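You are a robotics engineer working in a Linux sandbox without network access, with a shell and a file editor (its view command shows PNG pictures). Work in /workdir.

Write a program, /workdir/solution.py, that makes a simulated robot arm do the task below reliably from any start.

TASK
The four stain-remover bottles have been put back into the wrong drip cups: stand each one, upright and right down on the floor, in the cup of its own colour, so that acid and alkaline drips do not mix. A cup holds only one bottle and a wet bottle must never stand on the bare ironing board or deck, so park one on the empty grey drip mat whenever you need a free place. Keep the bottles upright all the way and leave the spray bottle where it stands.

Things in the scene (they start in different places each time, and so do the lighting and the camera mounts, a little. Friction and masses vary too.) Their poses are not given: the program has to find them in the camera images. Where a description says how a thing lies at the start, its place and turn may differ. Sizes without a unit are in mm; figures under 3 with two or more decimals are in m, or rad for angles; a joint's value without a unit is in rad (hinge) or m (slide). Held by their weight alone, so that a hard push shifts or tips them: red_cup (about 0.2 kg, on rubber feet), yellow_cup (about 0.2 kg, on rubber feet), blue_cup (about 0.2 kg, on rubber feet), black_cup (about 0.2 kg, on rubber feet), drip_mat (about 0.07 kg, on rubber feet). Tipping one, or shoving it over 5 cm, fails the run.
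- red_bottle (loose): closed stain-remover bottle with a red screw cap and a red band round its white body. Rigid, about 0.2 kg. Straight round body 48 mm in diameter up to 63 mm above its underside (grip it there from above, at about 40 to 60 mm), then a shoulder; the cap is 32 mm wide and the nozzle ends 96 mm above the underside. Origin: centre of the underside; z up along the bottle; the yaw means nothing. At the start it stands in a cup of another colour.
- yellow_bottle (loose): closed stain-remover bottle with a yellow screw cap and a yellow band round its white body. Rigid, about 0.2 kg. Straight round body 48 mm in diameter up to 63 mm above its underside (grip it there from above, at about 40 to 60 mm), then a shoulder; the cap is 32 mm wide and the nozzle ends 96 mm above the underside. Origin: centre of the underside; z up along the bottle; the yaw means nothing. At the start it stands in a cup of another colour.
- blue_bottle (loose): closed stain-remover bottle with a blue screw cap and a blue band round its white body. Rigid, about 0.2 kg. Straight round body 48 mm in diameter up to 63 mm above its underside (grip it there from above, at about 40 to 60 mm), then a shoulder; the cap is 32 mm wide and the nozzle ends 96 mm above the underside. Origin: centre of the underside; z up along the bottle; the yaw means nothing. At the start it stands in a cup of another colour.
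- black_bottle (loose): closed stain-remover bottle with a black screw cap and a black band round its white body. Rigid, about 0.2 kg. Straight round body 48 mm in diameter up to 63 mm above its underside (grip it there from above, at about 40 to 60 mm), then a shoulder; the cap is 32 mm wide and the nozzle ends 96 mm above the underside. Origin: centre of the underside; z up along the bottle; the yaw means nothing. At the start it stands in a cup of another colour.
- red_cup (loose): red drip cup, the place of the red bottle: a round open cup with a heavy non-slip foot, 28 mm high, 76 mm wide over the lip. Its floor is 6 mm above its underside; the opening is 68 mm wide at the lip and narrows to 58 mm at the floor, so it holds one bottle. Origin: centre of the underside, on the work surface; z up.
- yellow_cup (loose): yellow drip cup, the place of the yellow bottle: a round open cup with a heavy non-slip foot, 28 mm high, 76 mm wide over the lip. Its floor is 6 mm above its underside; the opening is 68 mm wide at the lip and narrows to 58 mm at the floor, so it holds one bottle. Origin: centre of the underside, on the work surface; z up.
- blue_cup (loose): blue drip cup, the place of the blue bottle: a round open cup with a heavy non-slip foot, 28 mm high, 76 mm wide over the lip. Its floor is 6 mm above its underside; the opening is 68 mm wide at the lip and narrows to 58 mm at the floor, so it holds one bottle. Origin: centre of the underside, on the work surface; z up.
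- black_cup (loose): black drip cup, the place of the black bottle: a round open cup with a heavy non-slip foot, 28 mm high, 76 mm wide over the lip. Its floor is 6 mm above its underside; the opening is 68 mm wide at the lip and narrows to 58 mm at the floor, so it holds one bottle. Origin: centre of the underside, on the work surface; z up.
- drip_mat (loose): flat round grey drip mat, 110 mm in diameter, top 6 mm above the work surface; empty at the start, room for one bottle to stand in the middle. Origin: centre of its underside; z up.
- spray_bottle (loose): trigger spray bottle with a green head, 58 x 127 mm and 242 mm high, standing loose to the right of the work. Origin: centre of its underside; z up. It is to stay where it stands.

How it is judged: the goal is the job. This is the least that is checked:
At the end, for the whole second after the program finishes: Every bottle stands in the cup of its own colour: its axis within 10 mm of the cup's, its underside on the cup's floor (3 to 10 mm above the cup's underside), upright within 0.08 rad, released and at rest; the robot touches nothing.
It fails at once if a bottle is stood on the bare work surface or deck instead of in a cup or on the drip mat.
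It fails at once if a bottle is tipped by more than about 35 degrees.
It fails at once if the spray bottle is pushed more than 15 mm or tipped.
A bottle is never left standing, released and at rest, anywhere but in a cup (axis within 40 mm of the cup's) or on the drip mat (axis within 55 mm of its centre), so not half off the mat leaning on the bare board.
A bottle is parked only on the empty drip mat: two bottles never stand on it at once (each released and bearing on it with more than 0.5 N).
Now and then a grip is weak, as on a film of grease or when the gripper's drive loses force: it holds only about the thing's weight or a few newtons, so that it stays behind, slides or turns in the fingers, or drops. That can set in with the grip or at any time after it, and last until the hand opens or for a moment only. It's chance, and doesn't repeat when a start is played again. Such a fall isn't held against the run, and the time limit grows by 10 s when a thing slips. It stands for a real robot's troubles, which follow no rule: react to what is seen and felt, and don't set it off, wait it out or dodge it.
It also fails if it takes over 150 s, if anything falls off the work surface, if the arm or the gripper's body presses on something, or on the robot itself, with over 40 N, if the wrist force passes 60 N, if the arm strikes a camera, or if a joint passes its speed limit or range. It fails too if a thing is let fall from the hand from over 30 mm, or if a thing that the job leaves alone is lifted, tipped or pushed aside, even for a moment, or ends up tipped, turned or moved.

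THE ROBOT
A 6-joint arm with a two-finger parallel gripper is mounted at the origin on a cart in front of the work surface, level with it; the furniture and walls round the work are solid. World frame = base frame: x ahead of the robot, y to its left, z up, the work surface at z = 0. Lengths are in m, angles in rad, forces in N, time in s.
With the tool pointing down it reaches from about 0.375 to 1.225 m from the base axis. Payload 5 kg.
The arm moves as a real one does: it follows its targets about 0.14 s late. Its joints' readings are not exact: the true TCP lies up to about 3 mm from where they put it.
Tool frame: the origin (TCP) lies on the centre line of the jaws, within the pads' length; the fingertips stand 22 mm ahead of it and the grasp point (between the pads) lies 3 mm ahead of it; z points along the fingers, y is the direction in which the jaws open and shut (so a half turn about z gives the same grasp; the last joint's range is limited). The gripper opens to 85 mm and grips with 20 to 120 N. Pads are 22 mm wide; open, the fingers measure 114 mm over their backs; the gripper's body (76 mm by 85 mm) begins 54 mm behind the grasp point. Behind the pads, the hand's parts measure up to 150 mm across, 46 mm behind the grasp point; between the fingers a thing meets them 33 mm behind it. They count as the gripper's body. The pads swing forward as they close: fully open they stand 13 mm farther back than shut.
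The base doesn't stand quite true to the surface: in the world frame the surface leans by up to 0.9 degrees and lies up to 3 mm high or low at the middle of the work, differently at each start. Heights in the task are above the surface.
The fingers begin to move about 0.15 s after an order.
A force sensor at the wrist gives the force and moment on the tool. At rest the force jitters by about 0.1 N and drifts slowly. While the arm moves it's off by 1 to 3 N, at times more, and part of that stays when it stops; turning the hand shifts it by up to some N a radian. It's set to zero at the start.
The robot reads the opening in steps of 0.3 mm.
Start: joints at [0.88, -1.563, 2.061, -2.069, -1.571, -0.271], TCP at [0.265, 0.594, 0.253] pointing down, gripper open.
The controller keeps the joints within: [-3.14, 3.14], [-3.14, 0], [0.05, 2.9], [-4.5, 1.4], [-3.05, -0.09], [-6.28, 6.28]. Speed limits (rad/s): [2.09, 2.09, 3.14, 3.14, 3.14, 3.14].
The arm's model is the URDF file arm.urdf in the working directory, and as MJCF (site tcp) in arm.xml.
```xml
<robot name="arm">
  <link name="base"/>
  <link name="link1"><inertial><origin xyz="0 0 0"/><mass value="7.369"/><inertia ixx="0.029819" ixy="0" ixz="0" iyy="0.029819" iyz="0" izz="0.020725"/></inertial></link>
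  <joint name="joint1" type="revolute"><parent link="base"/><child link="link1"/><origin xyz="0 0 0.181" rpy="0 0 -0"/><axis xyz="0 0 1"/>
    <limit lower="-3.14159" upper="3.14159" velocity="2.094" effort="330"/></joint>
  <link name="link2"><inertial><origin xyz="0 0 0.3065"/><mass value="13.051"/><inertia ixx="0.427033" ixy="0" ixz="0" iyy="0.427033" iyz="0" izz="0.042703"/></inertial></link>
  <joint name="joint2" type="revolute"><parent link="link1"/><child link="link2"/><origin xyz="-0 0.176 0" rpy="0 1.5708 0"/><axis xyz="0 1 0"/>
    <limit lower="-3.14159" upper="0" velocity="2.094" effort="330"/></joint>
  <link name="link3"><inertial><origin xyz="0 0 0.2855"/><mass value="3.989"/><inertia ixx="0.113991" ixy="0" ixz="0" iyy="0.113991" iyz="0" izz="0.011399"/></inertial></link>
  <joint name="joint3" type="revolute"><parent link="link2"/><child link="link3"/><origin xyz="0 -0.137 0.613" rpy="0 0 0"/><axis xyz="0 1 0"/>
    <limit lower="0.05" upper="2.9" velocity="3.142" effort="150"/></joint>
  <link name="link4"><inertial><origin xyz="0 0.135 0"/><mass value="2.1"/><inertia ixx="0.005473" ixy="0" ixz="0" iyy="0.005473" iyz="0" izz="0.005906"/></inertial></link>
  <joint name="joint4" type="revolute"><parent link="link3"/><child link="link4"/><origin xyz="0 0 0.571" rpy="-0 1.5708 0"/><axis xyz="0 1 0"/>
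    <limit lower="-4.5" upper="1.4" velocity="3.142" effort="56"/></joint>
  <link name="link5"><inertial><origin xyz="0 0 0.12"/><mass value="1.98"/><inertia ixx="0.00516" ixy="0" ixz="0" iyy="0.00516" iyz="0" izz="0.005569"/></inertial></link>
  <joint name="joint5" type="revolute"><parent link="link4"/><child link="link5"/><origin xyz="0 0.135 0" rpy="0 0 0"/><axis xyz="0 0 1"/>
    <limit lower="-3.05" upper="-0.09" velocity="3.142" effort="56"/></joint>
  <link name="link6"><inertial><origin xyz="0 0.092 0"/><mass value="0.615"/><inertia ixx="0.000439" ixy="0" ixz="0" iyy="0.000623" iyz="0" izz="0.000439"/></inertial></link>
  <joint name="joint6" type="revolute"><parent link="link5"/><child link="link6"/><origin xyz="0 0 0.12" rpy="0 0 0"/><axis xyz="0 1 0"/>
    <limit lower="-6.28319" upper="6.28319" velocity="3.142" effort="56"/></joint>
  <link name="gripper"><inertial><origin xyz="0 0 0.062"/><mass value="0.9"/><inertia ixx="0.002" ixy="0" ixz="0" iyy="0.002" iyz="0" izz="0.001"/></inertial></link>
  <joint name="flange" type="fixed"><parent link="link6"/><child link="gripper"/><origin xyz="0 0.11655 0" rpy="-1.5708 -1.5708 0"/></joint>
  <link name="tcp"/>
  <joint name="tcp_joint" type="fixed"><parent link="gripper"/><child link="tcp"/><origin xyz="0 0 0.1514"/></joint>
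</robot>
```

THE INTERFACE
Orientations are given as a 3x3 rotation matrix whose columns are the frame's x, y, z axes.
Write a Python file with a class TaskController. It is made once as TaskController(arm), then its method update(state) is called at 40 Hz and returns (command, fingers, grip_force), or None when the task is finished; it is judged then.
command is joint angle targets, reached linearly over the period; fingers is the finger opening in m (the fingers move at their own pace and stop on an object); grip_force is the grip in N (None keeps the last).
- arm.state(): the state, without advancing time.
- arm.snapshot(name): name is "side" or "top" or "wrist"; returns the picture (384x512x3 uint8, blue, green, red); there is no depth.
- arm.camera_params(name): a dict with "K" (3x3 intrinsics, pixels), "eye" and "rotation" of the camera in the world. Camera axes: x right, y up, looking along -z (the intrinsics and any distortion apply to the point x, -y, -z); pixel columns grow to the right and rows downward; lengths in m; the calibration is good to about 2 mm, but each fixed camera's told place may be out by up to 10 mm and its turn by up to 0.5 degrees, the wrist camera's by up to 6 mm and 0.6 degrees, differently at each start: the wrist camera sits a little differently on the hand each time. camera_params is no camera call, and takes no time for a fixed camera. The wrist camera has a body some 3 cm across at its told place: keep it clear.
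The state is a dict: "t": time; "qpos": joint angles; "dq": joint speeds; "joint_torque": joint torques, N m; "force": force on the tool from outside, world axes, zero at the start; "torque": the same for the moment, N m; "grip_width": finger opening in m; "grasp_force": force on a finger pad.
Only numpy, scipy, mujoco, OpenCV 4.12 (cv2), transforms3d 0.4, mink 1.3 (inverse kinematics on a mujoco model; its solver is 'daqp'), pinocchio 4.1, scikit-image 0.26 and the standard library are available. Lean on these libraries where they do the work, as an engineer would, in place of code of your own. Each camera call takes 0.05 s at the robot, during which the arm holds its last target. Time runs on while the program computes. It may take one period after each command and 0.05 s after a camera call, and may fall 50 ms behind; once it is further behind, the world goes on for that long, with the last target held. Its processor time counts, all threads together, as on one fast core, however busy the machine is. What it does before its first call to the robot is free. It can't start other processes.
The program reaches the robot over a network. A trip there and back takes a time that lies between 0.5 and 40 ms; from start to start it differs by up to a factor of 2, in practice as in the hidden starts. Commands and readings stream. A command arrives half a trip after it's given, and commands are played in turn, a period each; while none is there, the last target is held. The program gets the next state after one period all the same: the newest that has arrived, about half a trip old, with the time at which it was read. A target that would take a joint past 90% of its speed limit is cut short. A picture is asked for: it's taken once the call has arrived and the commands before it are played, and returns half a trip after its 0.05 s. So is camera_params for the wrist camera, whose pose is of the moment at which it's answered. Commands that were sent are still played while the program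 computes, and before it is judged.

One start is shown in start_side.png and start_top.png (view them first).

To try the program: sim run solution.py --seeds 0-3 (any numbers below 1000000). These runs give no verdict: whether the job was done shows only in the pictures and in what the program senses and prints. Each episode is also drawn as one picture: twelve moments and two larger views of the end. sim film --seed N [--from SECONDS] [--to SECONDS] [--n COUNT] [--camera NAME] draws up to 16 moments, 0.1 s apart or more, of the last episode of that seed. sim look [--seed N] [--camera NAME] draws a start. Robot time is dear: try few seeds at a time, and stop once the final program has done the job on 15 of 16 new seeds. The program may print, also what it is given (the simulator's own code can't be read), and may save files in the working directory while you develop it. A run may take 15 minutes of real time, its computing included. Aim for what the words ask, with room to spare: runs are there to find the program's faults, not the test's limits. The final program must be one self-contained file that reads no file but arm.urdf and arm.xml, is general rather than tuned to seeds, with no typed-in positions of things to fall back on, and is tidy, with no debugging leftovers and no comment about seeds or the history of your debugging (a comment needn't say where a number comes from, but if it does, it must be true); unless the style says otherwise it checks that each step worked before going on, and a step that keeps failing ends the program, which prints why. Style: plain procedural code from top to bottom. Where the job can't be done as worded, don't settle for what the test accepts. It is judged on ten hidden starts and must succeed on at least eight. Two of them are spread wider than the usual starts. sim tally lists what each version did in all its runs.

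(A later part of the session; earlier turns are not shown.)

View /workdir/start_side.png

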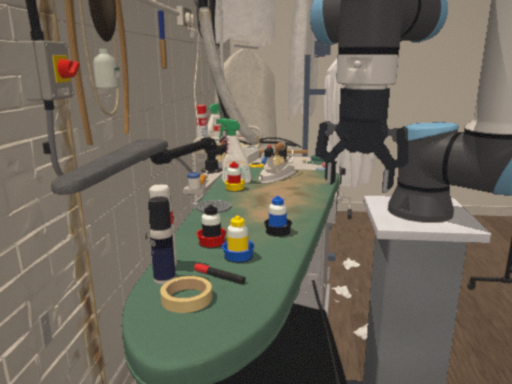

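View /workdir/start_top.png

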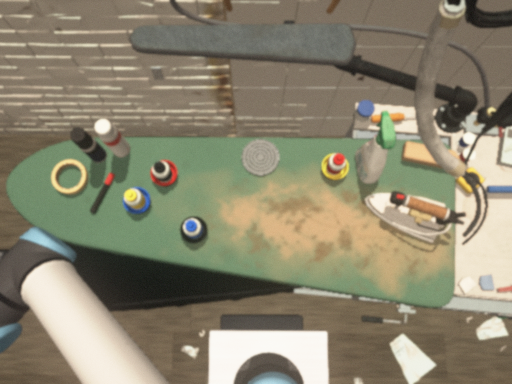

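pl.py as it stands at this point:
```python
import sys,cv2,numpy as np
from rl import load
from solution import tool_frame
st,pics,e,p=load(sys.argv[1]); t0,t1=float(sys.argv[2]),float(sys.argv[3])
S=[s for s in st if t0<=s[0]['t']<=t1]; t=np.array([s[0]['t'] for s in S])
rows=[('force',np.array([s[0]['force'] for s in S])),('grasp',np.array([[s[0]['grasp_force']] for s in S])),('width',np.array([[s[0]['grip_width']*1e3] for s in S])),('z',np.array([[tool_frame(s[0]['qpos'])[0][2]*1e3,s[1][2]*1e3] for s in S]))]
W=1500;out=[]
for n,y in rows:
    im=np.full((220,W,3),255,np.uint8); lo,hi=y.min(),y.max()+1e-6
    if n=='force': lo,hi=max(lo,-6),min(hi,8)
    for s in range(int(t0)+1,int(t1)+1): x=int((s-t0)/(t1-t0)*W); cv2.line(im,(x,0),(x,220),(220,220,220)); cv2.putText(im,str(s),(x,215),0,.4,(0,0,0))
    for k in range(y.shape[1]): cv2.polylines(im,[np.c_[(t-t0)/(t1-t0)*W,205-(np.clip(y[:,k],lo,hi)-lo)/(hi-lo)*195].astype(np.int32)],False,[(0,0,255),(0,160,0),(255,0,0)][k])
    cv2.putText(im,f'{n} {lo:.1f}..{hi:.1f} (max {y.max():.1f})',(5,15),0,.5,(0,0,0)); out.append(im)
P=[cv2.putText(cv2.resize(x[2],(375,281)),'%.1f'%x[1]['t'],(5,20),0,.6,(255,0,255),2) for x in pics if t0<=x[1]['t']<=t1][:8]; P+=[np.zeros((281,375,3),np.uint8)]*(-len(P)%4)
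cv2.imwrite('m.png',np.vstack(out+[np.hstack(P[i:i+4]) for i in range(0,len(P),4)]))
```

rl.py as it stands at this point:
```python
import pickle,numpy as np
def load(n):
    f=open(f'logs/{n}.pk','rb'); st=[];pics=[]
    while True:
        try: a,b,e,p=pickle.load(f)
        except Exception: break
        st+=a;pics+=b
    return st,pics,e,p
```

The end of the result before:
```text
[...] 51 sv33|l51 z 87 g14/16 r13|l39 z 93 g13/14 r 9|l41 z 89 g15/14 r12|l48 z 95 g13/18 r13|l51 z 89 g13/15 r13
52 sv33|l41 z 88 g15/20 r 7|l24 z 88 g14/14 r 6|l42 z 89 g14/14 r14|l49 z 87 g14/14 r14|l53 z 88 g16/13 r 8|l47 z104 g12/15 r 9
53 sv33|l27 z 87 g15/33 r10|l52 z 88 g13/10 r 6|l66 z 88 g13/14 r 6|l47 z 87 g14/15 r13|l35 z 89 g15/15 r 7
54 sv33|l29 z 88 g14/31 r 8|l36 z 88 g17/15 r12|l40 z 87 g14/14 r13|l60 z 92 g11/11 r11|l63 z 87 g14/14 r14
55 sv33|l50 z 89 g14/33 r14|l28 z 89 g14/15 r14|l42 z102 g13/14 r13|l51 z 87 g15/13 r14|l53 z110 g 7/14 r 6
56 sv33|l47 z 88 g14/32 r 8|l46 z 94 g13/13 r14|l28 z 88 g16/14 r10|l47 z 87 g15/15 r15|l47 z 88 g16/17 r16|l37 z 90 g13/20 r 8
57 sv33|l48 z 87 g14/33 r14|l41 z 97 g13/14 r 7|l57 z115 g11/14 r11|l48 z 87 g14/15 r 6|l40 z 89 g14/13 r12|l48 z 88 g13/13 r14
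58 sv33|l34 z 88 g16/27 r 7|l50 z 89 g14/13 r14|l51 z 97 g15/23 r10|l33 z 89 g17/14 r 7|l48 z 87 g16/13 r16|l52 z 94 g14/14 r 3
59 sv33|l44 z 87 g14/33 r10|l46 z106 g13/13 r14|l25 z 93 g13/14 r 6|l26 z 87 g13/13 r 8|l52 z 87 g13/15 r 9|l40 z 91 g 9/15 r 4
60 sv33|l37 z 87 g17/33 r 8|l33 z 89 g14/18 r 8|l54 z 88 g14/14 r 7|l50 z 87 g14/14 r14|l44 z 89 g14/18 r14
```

```bash
cd /workdir; (cat dev.py; echo "FAULTS={1:(0.09,8),3:(0.12,2),5:(0.05,8)}"; cat part_fault.py) > fault.py; sim run fault.py --seeds 1
```

```text
seed 1: ran (83.53 s, 6.67 s of it while the program computed)
  peaks (forces smoothed over 0.04 s; joint_speed as a share of its limit): {'wrist_N': 15.54, 'joint_speed': 0.64}
  printed:
    logs/262658.pk
    plan 13.0333 ('yellow', 'bottle') ('grey', 'mat') [45.329  63.6868  1.1563] 0.09100448915290967
    lifted 18.55 0.0 36.08290766598657
    FAULT 19.8667 (0.09, 8)
    placed 22.4167 True [-0.0889 -0.0493]
     22.4 s  yellow bottle to the grey mat: it fell out of the fingers
    plan 22.4167 ('yellow', 'bottle') ('grey', 'mat') [ 42.6801 222.6566 211.8748] 0.0920195148327483
    lifted 28.55 0.0022 36.09826193176559
    short 29.8667 True 0.0023 36.117557119141566 0.046683
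    down 34.7083 0.0023 0.001
    placed 36.4333 True [ 0.0009 -0.0019]
     36.4 s  yellow bottle to the grey mat: done
    plan 36.4333 ('blue', 'bottle') ('blue', 'cup') [48.7637 83.3349 62.5956] 0.09734747326316216
    lifted 41.9333 0.0008 36.0025971243158
    FAULT 43.4583 (0.12, 2)
    short 44.2083 False 0.0128 35.98795775324106 0.046683
    short 48.1917 True 0.013 35.989602003246546 0.046683
    down 52.9083 0.0126 0.0124
    placed 54.6333 True [-0.0001  0.0003]
     54.6 s  blue bottle to the blue cup: done
    plan 54.6333 ('black', 'bottle') ('black', 'cup') [ 57.4501 188.6657 131.1072] 0.09067260895755544
    lifted 60.6333 0.0011 35.97945232875645
    short 63.2417 True 0.0015 35.98695361521095 0.046956000000000005
    down 67.9583 0.0015 0.0012
    placed 69.6833 True [-0.0012  0.0013]
     69.7 s  black bottle to the black cup: done
    plan 69.6833 ('red', 'bottle') ('red', 'cup') [ 57.5847 144.4886 171.8543] 0.09149878272973042
    lifted 74.425 0.0001 35.92277890071273
    FAULT 75.225 (0.05, 8)
    placed 77.75 False [ 0.0683 -0.0759]
     77.8 s  red bottle to the red cup: it isn't seen standing where it was let go
    plan 77.75 ('red', 'bottle') ('red', 'cup') [ 57.4504 169.1319 176.932 ] 0.09103919954239235
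     79.0 s  red bottle to the red cup: it stands beside where the way was planned for
    plan 79.05 ('red', 'bottle') ('red', 'cup') [ 57.4551 166.7394 179.7734] 0.0906838127241583
     80.5 s  red bottle to the red cup: it isn't seen standing where it should be
    plan 80.4917 ('red', 'bottle') ('red', 'cup') [ 57.7306 173.1648 172.8267] 0.09127042567804272
     81.9 s  red bottle to the red cup: it isn't seen standing where it should be
    Stopped: four tries in a row failed, the last because it isn't seen standing where it should be.
    calib [ 0.0038  0.0031  0.0007 -0.0001  0.0007  0.0066] [ 0.0024 -0.0116 -0.0006]
seed 1 drawn, picture: /workdir/pics/film_16_1.png
1 run
```

```bash
cd /workdir; python pl.py 262658 74 82; sim film --seed 1 --from 75.2 --to 77.6 --n 12 --camera side
```

View /workdir/m.png

```text
picture: /workdir/pics/part_2_1.png
```

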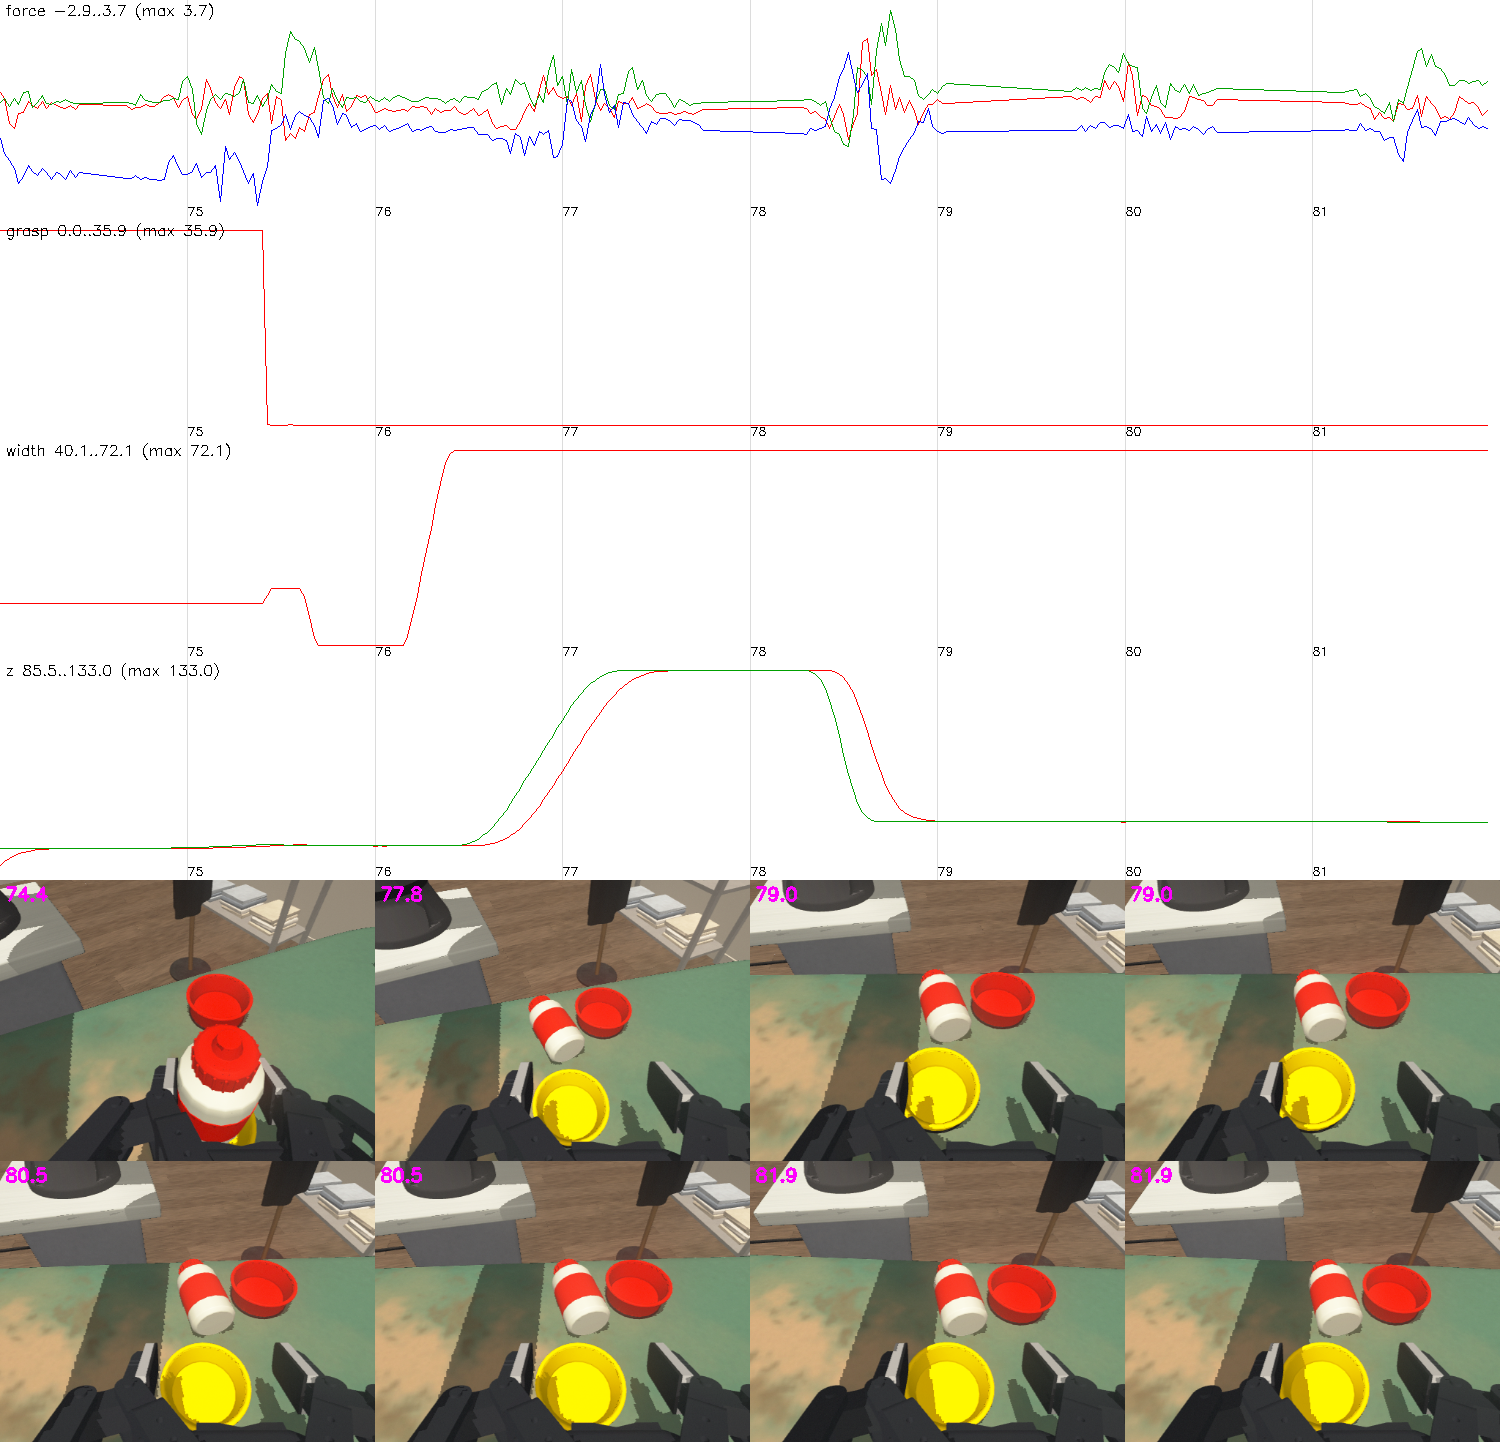

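```bash
cd /workdir; sim run dev.py --seeds 5,25,39,41 > d1/r1.txt; grep -v -E "^    (plan|placed)" d1/r1.txt | cut -c1-170
```

```text
seed 5: ran (97.83 s, 6.07 s of it while the program computed)
  peaks (forces smoothed over 0.04 s; joint_speed as a share of its limit): {'wrist_N': 11.82, 'joint_speed': 0.64}
  printed:
    logs/225292.pk
    lifted 17.1333 0.0015 36.01192528847605
    short 19.2667 True 0.0019 36.00283578853123 0.046956000000000005
    down 24.2833 0.0015 -0.0004
     26.0 s  red bottle to the grey mat: done
    lifted 30.8 0.0024 36.09635915404397
    short 33.2083 True 0.0025 36.09274438373177 0.046956000000000005
    down 38.0333 0.0025 0.0006
     39.8 s  black bottle to the black cup: done
    lifted 44.625 0.0015 35.97014945349656
    short 46.8917 True 0.0015 35.9605307970196 0.046956000000000005
    down 51.6333 0.0015 0.0007
     53.4 s  red bottle to the red cup: done
    lifted 58.6167 0.001 36.02860248531215
    short 61.5417 True 0.0011 36.030829260125756 0.04722900000000001
    down 66.4083 0.0012 -0.0002
     68.1 s  blue bottle to the grey mat: done
    lifted 73.1667 0.0005 36.01651626988314
    short 74.85 True 0.0015 36.0175324708689 0.046956000000000005
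    down 79.5667 0.0009 0.0007
     81.3 s  yellow bottle to the yellow cup: done
    lifted 86.225 0.0027 42.71097433520481
    short 89.7333 True 0.0026 42.76659913826734 0.046683
    down 94.6917 0.0029 0.002
     96.4 s  blue bottle to the blue cup: done
    Every bottle stands in the cup of its own colour.
    calib [-0.0014 -0.004   0.0022 -0.002   0.0009  0.013 ] [ 0.0027 -0.0009  0.0141]
seed 25: ran (101.56 s, 6.53 s of it while the program computed)
  peaks (forces smoothed over 0.04 s; joint_speed as a share of its limit): {'wrist_N': 11.28, 'joint_speed': 0.64}
  printed:
    logs/244534.pk
    lifted 17.825 0.0039 36.09450023970567
    short 19.35 True 0.0042 36.078814120057245 0.046956000000000005
    down 24.5583 0.0041 0.0003
     26.3 s  blue bottle to the grey mat: done
    lifted 33.75 0.0011 35.961083262227476
    short 36.0833 True 0.001 35.96983033698052 0.04722900000000001
    down 41.3833 0.0015 -0.0014
     43.1 s  yellow bottle to the yellow cup: done
    lifted 50.275 0.0015 35.99990341812372
    short 52.6167 True 0.0015 36.0130999982357 0.046956000000000005
    down 57.3667 0.0015 0.0011
     59.1 s  blue bottle to the blue cup: done
    lifted 63.8 0.0021 36.08791422913782
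    short 65.5333 True 0.0021 36.09847052372061 0.046956000000000005
    down 70.7 0.0022 -0.001
     72.4 s  black bottle to the grey mat: done
    lifted 77.5083 0.0005 36.16541336872615
    short 79.2 True 0.0004 36.141762183979154 0.04722900000000001
    down 84.0833 0.0005 -0.0004
     85.8 s  red bottle to the red cup: done
    lifted 90.5917 0.0033 36.05340645938895
    short 93.4333 True 0.0028 36.046850141044615 0.046956000000000005
    down 98.3917 0.0027 0.0024
    100.1 s  black bottle to the black cup: done
    Every bottle stands in the cup of its own colour.
    calib [ 0.0023  0.0037 -0.0001 -0.0037 -0.0066  0.0031] [ 0.0016 -0.0102  0.0077]
seed 39: ran (96.99 s, 5.9 s of it while the program computed)
  peaks (forces smoothed over 0.04 s; joint_speed as a share of its limit): {'wrist_N': 12.42, 'joint_speed': 0.64}
  printed:
    logs/222855.pk
    lifted 17.0833 0.001 35.94290295266546
    short 18.7667 True 0.0014 35.9459661541041 0.046956000000000005
    down 23.6417 0.0015 0.0001
     25.4 s  red bottle to the grey mat: done
    lifted 30.4 0.0031 36.043402526993304
    short 32.725 True 0.0035 36.07089300407097 0.046956000000000005
    down 37.5667 0.0035 0.0012
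     39.3 s  black bottle to the black cup: done
    lifted 43.9 0.0015 35.94765845686197
    short 47.5917 True 0.0015 35.95620907377452 0.046956000000000005
    down 52.5083 0.0015 -0.0003
     54.2 s  red bottle to the red cup: done
    lifted 59.4583 0.0015 36.038237668108195
    short 61.325 True 0.0028 29.172740075737238 0.046956000000000005
    down 66.0917 0.0025 0.0018
     67.8 s  yellow bottle to the grey mat: done
    lifted 72.6917 0.0015 36.018952941522
    short 75.575 True 0.0015 36.023646499961615 0.046956000000000005
    down 80.0917 0.0015 0.0019
     81.8 s  blue bottle to the blue cup: done
    lifted 86.8 0.0015 35.990430009551346
    short 89.0583 True 0.0015 35.988715627463534 0.046956000000000005
    down 93.8333 0.0015 0.0005
     95.6 s  yellow bottle to the yellow cup: done
    Every bottle stands in the cup of its own colour.
    calib [-0.0029 -0.0025 -0.0001  0.0036 -0.0015  0.0067] [0.005  0.007  0.0127]
seed 41: ran (123.24 s, 7.72 s of it while the program computed)
  peaks (forces smoothed over 0.04 s; joint_speed as a share of its limit): {'wrist_N': 22.44, 'joint_speed': 0.64}
  printed:
    logs/221945.pk
    lifted 17.75 0.0306 6.542634159559384
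     27.0 s  yellow bottle to the grey mat: it slipped as it was lifted
    lifted 31.0917 0.0 36.06815208506305
    short 32.9 True 0.0 38.05526238298626 0.046956000000000005
    down 37.6583 0.0 0.0001
     39.4 s  yellow bottle to the grey mat: done
    lifted 44.6417 0.0028 36.20578537462279
    short 48.65 True 0.0027 36.20173023082316 0.04722900000000001
    down 52.8917 0.0026 0.0042
     54.6 s  blue bottle to the blue cup: done
    lifted 59.3833 0.0 36.10524392221123
    short 62.5417 True 0.0 36.10793809813913 0.04722900000000001
    down 67.875 0.0 -0.0027
     69.6 s  yellow bottle to the yellow cup: done
    lifted 74.4 0.0015 35.994143821299076
    short 76.7 True 0.0014 36.01139118662104 0.04722900000000001
    down 81.2 0.0014 0.0022
     82.9 s  black bottle to the grey mat: done
    lifted 88.0167 0.0015 41.35058265950647
    short 89.4917 True 0.0015 41.39037875181845 0.046683
    down 94.05 0.0015 0.0021
     95.8 s  red bottle to the red cup: done
    lifted 101.1583 0.0 35.830875635147095
    short 103.8083 True 0.0 35.837983042001724 0.04722900000000001
    down 108.7083 0.0 -0.0011
    110.4 s  black bottle to the black cup: done
    lifted 115.575 0.0028 36.0890728742379
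    down 120.0667 0.0027 0.0004
    121.8 s  yellow bottle to the yellow cup: done
    Every bottle stands in the cup of its own colour.
    calib [ 0.0007 -0.002  -0.0057  0.0075  0.0039  0.0103] [ 0.0023  0.0141 -0.0027]
seed 5 drawn, picture: /workdir/pics/film_20_5.png
seed 25 drawn, picture: /workdir/pics/film_20_25.png
seed 39 drawn, picture: /workdir/pics/film_20_39.png
seed 41 drawn, picture: /workdir/pics/film_20_41.png
4 run
```

```bash
cd /workdir; sed -n '/^seed 41: /,$p' d1/r1.txt | grep -E "plan|placed"; python pl.py 221945 15 28; cp m.png m2.png; python pl.py 221945 105 122
```

View /workdir/m2.png

View /workdir/m.png

```text
    plan 13.2083 ('yellow', 'bottle') ('grey', 'mat') [ 34.3139 184.4174 167.5407] 0.09115616844370011
    plan 26.9583 ('yellow', 'bottle') ('grey', 'mat') [ 32.6611 185.5558 161.4795] 0.09275243390222675
    placed 39.3833 True [-0.0007  0.0014]
    plan 39.3833 ('blue', 'bottle') ('blue', 'cup') [ 30.8042 177.0459 181.2752] 0.09129653459747442
    placed 54.6167 True [-0.0011  0.001 ]
    plan 54.6167 ('yellow', 'bottle') ('yellow', 'cup') [ 33.9031 166.5611 161.5745] 0.09053503873427121
    placed 69.6 True [ 0.0009 -0.0001]
    plan 69.6 ('black', 'bottle') ('grey', 'mat') [ 44.5868 161.3366 157.4811] 0.08964822643022527
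    placed 82.925 True [-0.0002 -0.0003]
    plan 82.925 ('red', 'bottle') ('red', 'cup') [ 59.6171 162.0674 152.5473] 0.08883662422642206
    placed 95.775 True [0.0026 0.0015]
    plan 95.775 ('black', 'bottle') ('black', 'cup') [ 71.4071  67.6556 101.7511] 0.09054037520117258
    placed 110.4333 True [ 0.0008 -0.001 ]
    plan 110.4333 ('yellow', 'bottle') ('yellow', 'cup') [ 32.1814 156.9033 156.6078] 0.09122837721310698
    placed 121.7917 True [0.0002 0.0006]
```

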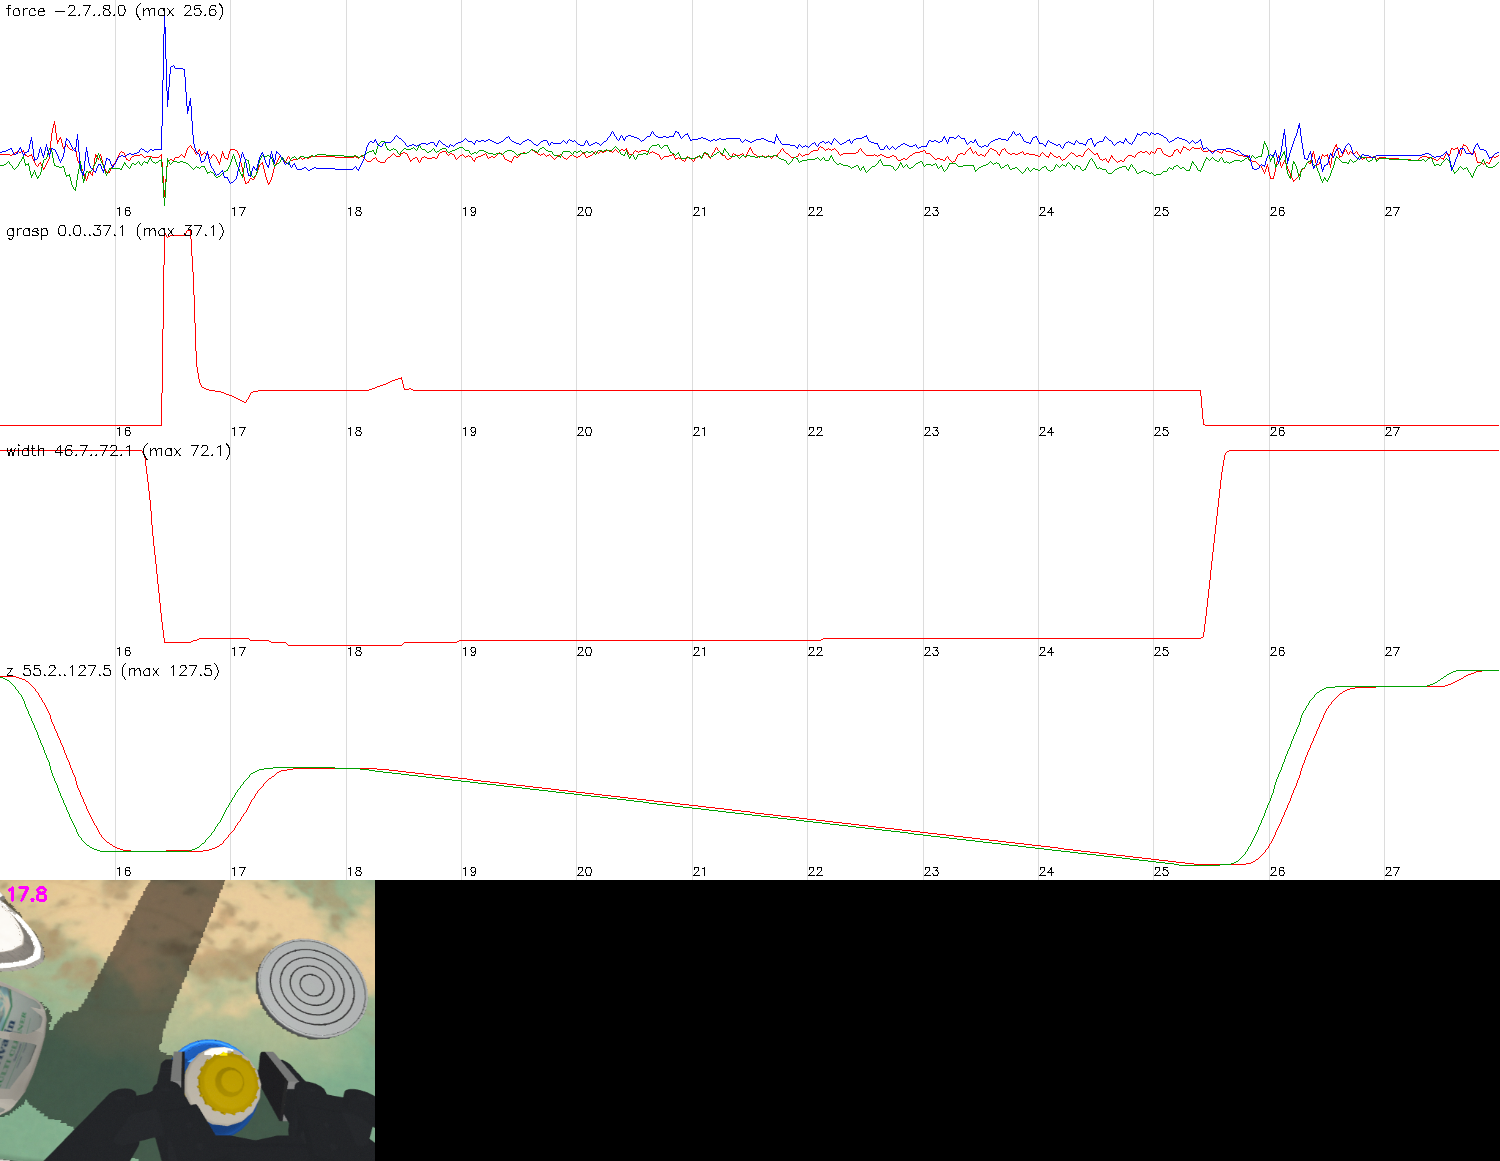

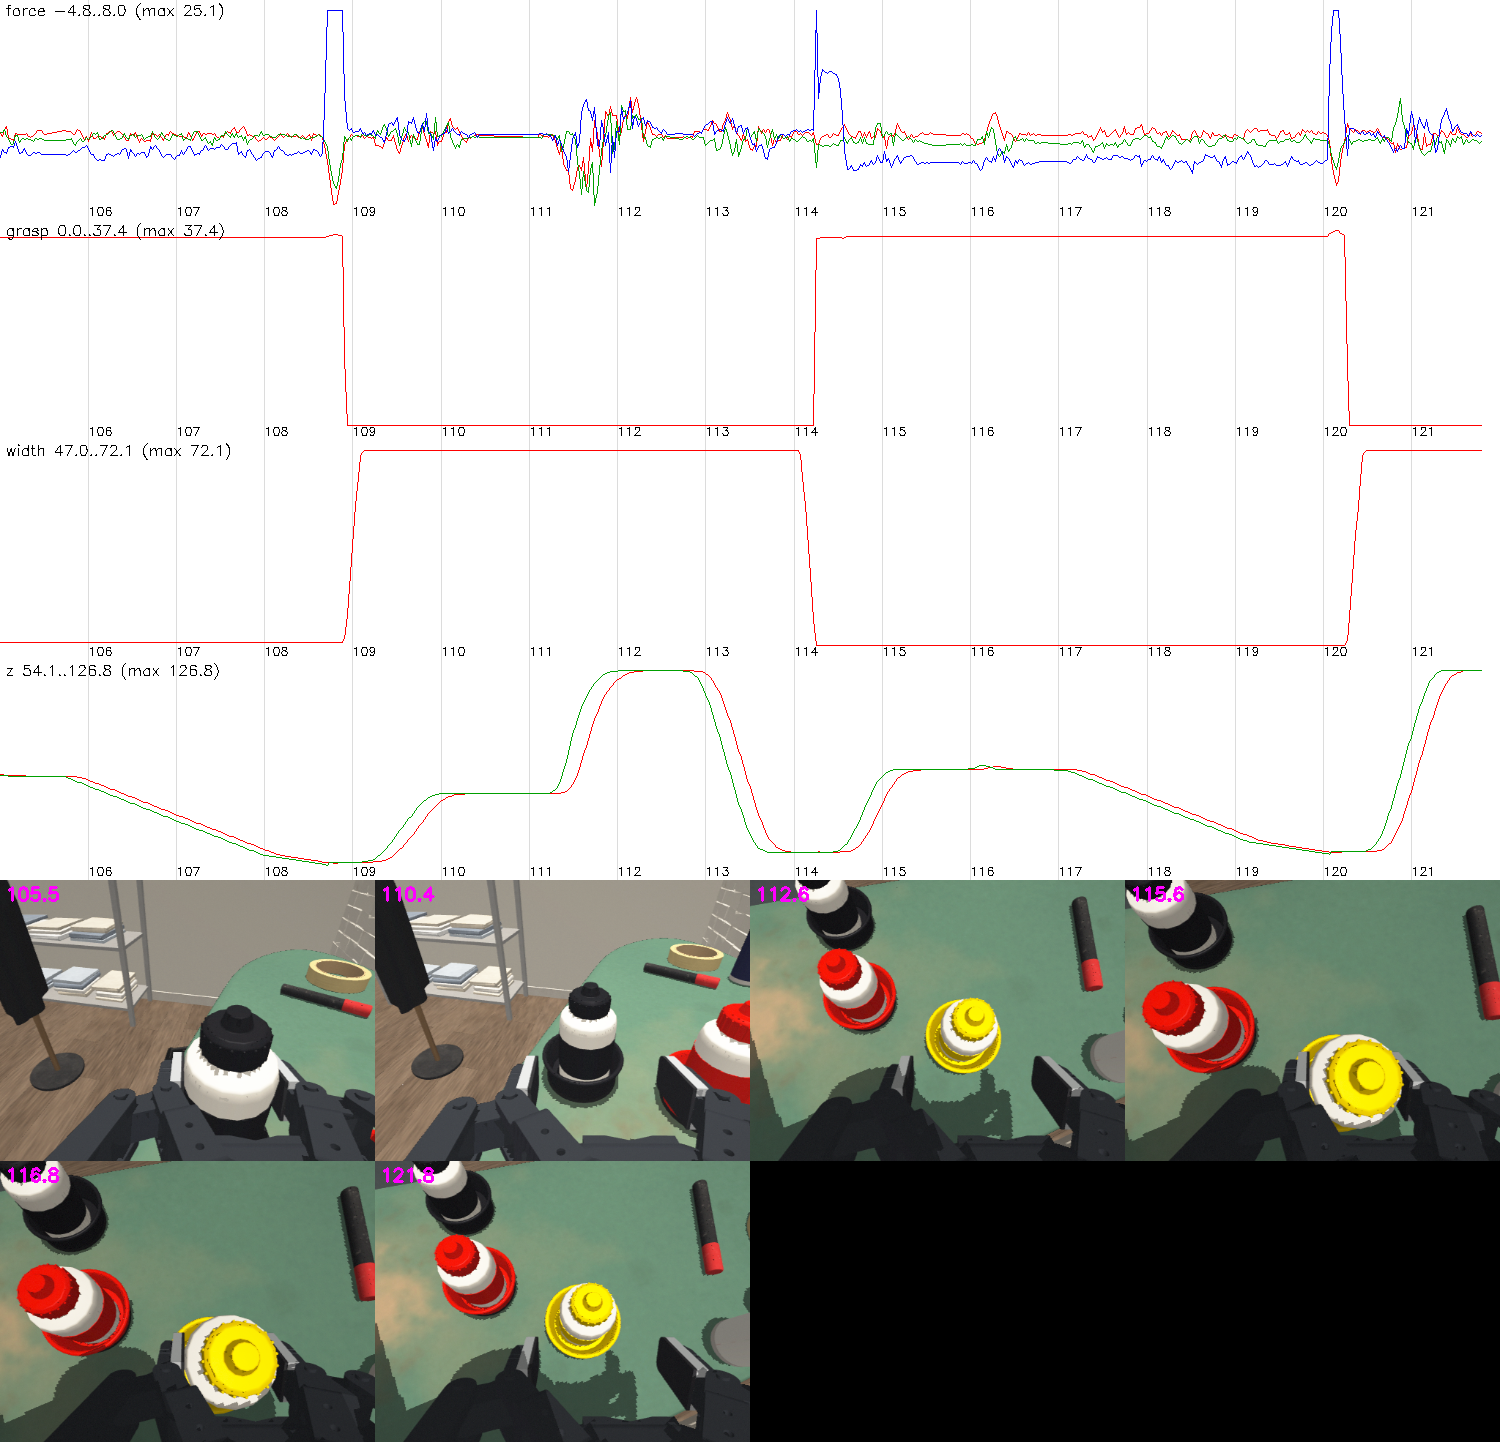

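```bash
cd /workdir; cat > scan.py <<'E'
import glob,sys,numpy as np
from rl import load
np.set_printoptions(precision=1,suppress=True,linewidth=220)
for n in sys.argv[1:]:
    st,pics,e,p=load(n); f=np.array([s[0]['grasp_force'] for s in st]); sh=np.array([s[2]<.05 for s in st]); t=np.array([s[0]['t'] for s in st])
    starts=np.flatnonzero(np.diff(sh.astype(int))==1); ends=np.flatnonzero(np.diff(sh.astype(int))==-1)
    for a,b in zip(starts,ends):
        g=a+np.argmax(f[a:b]>10)+2; x=f[g:b]
        if len(x) and (x.min()<33 or x.max()>39):
            k=g+np.argmax((x<33)|(x>39)); print(n,'grip %.1f-%.1f event %.2f'%(t[g],t[b],t[k]),f[k-2:k+40:2])
    print(n,len(starts),'grips')
E
python scan.py $(ls logs | sed 's/.pk//' | grep -v 262658)
```

```text
221945 grip 16.5-25.2 event 16.68 [37.  27.4  8.3  6.8  6.6  6.4  6.2  5.8  5.3  4.8  4.2  5.9  6.4  6.5  6.5  6.5  6.5  6.5  6.5  6.5  6.5]
221945 grip 86.7-94.0 event 86.92 [35.3 29.3 15.  11.4 10.7 10.6 10.3 41.3 41.3 41.3 41.3 41.3 41.3 41.3 41.3 41.3 41.3 41.3 41.4 41.4 41.4]
221945 8 grips
222855 grip 58.2-66.1 event 60.12 [35.1 31.1 29.4 29.2 29.2 29.2 29.2 29.2 29.2 29.2 29.2 29.2 29.2 29.2 29.2 29.2 29.2 29.2 29.2 29.2 29.2]
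222855 6 grips
225292 grip 85.0-94.7 event 85.80 [37.  28.7 42.7 42.7 42.7 42.7 42.7 42.7 42.7 42.7 42.7 42.7 42.7 42.7 42.7 42.7 42.7 42.7 42.7 42.7 42.7]
225292 6 grips
230714 7 grips
237271 grip 16.5-23.9 event 16.79 [35.4 30.9 25.  24.2 24.  24.  24.  24.  24.  24.  24.  24.  24.  24.  24.  24.  24.  24.  24.  24.  24. ]
237271 5 grips
244534 6 grips
245403 5 grips
```

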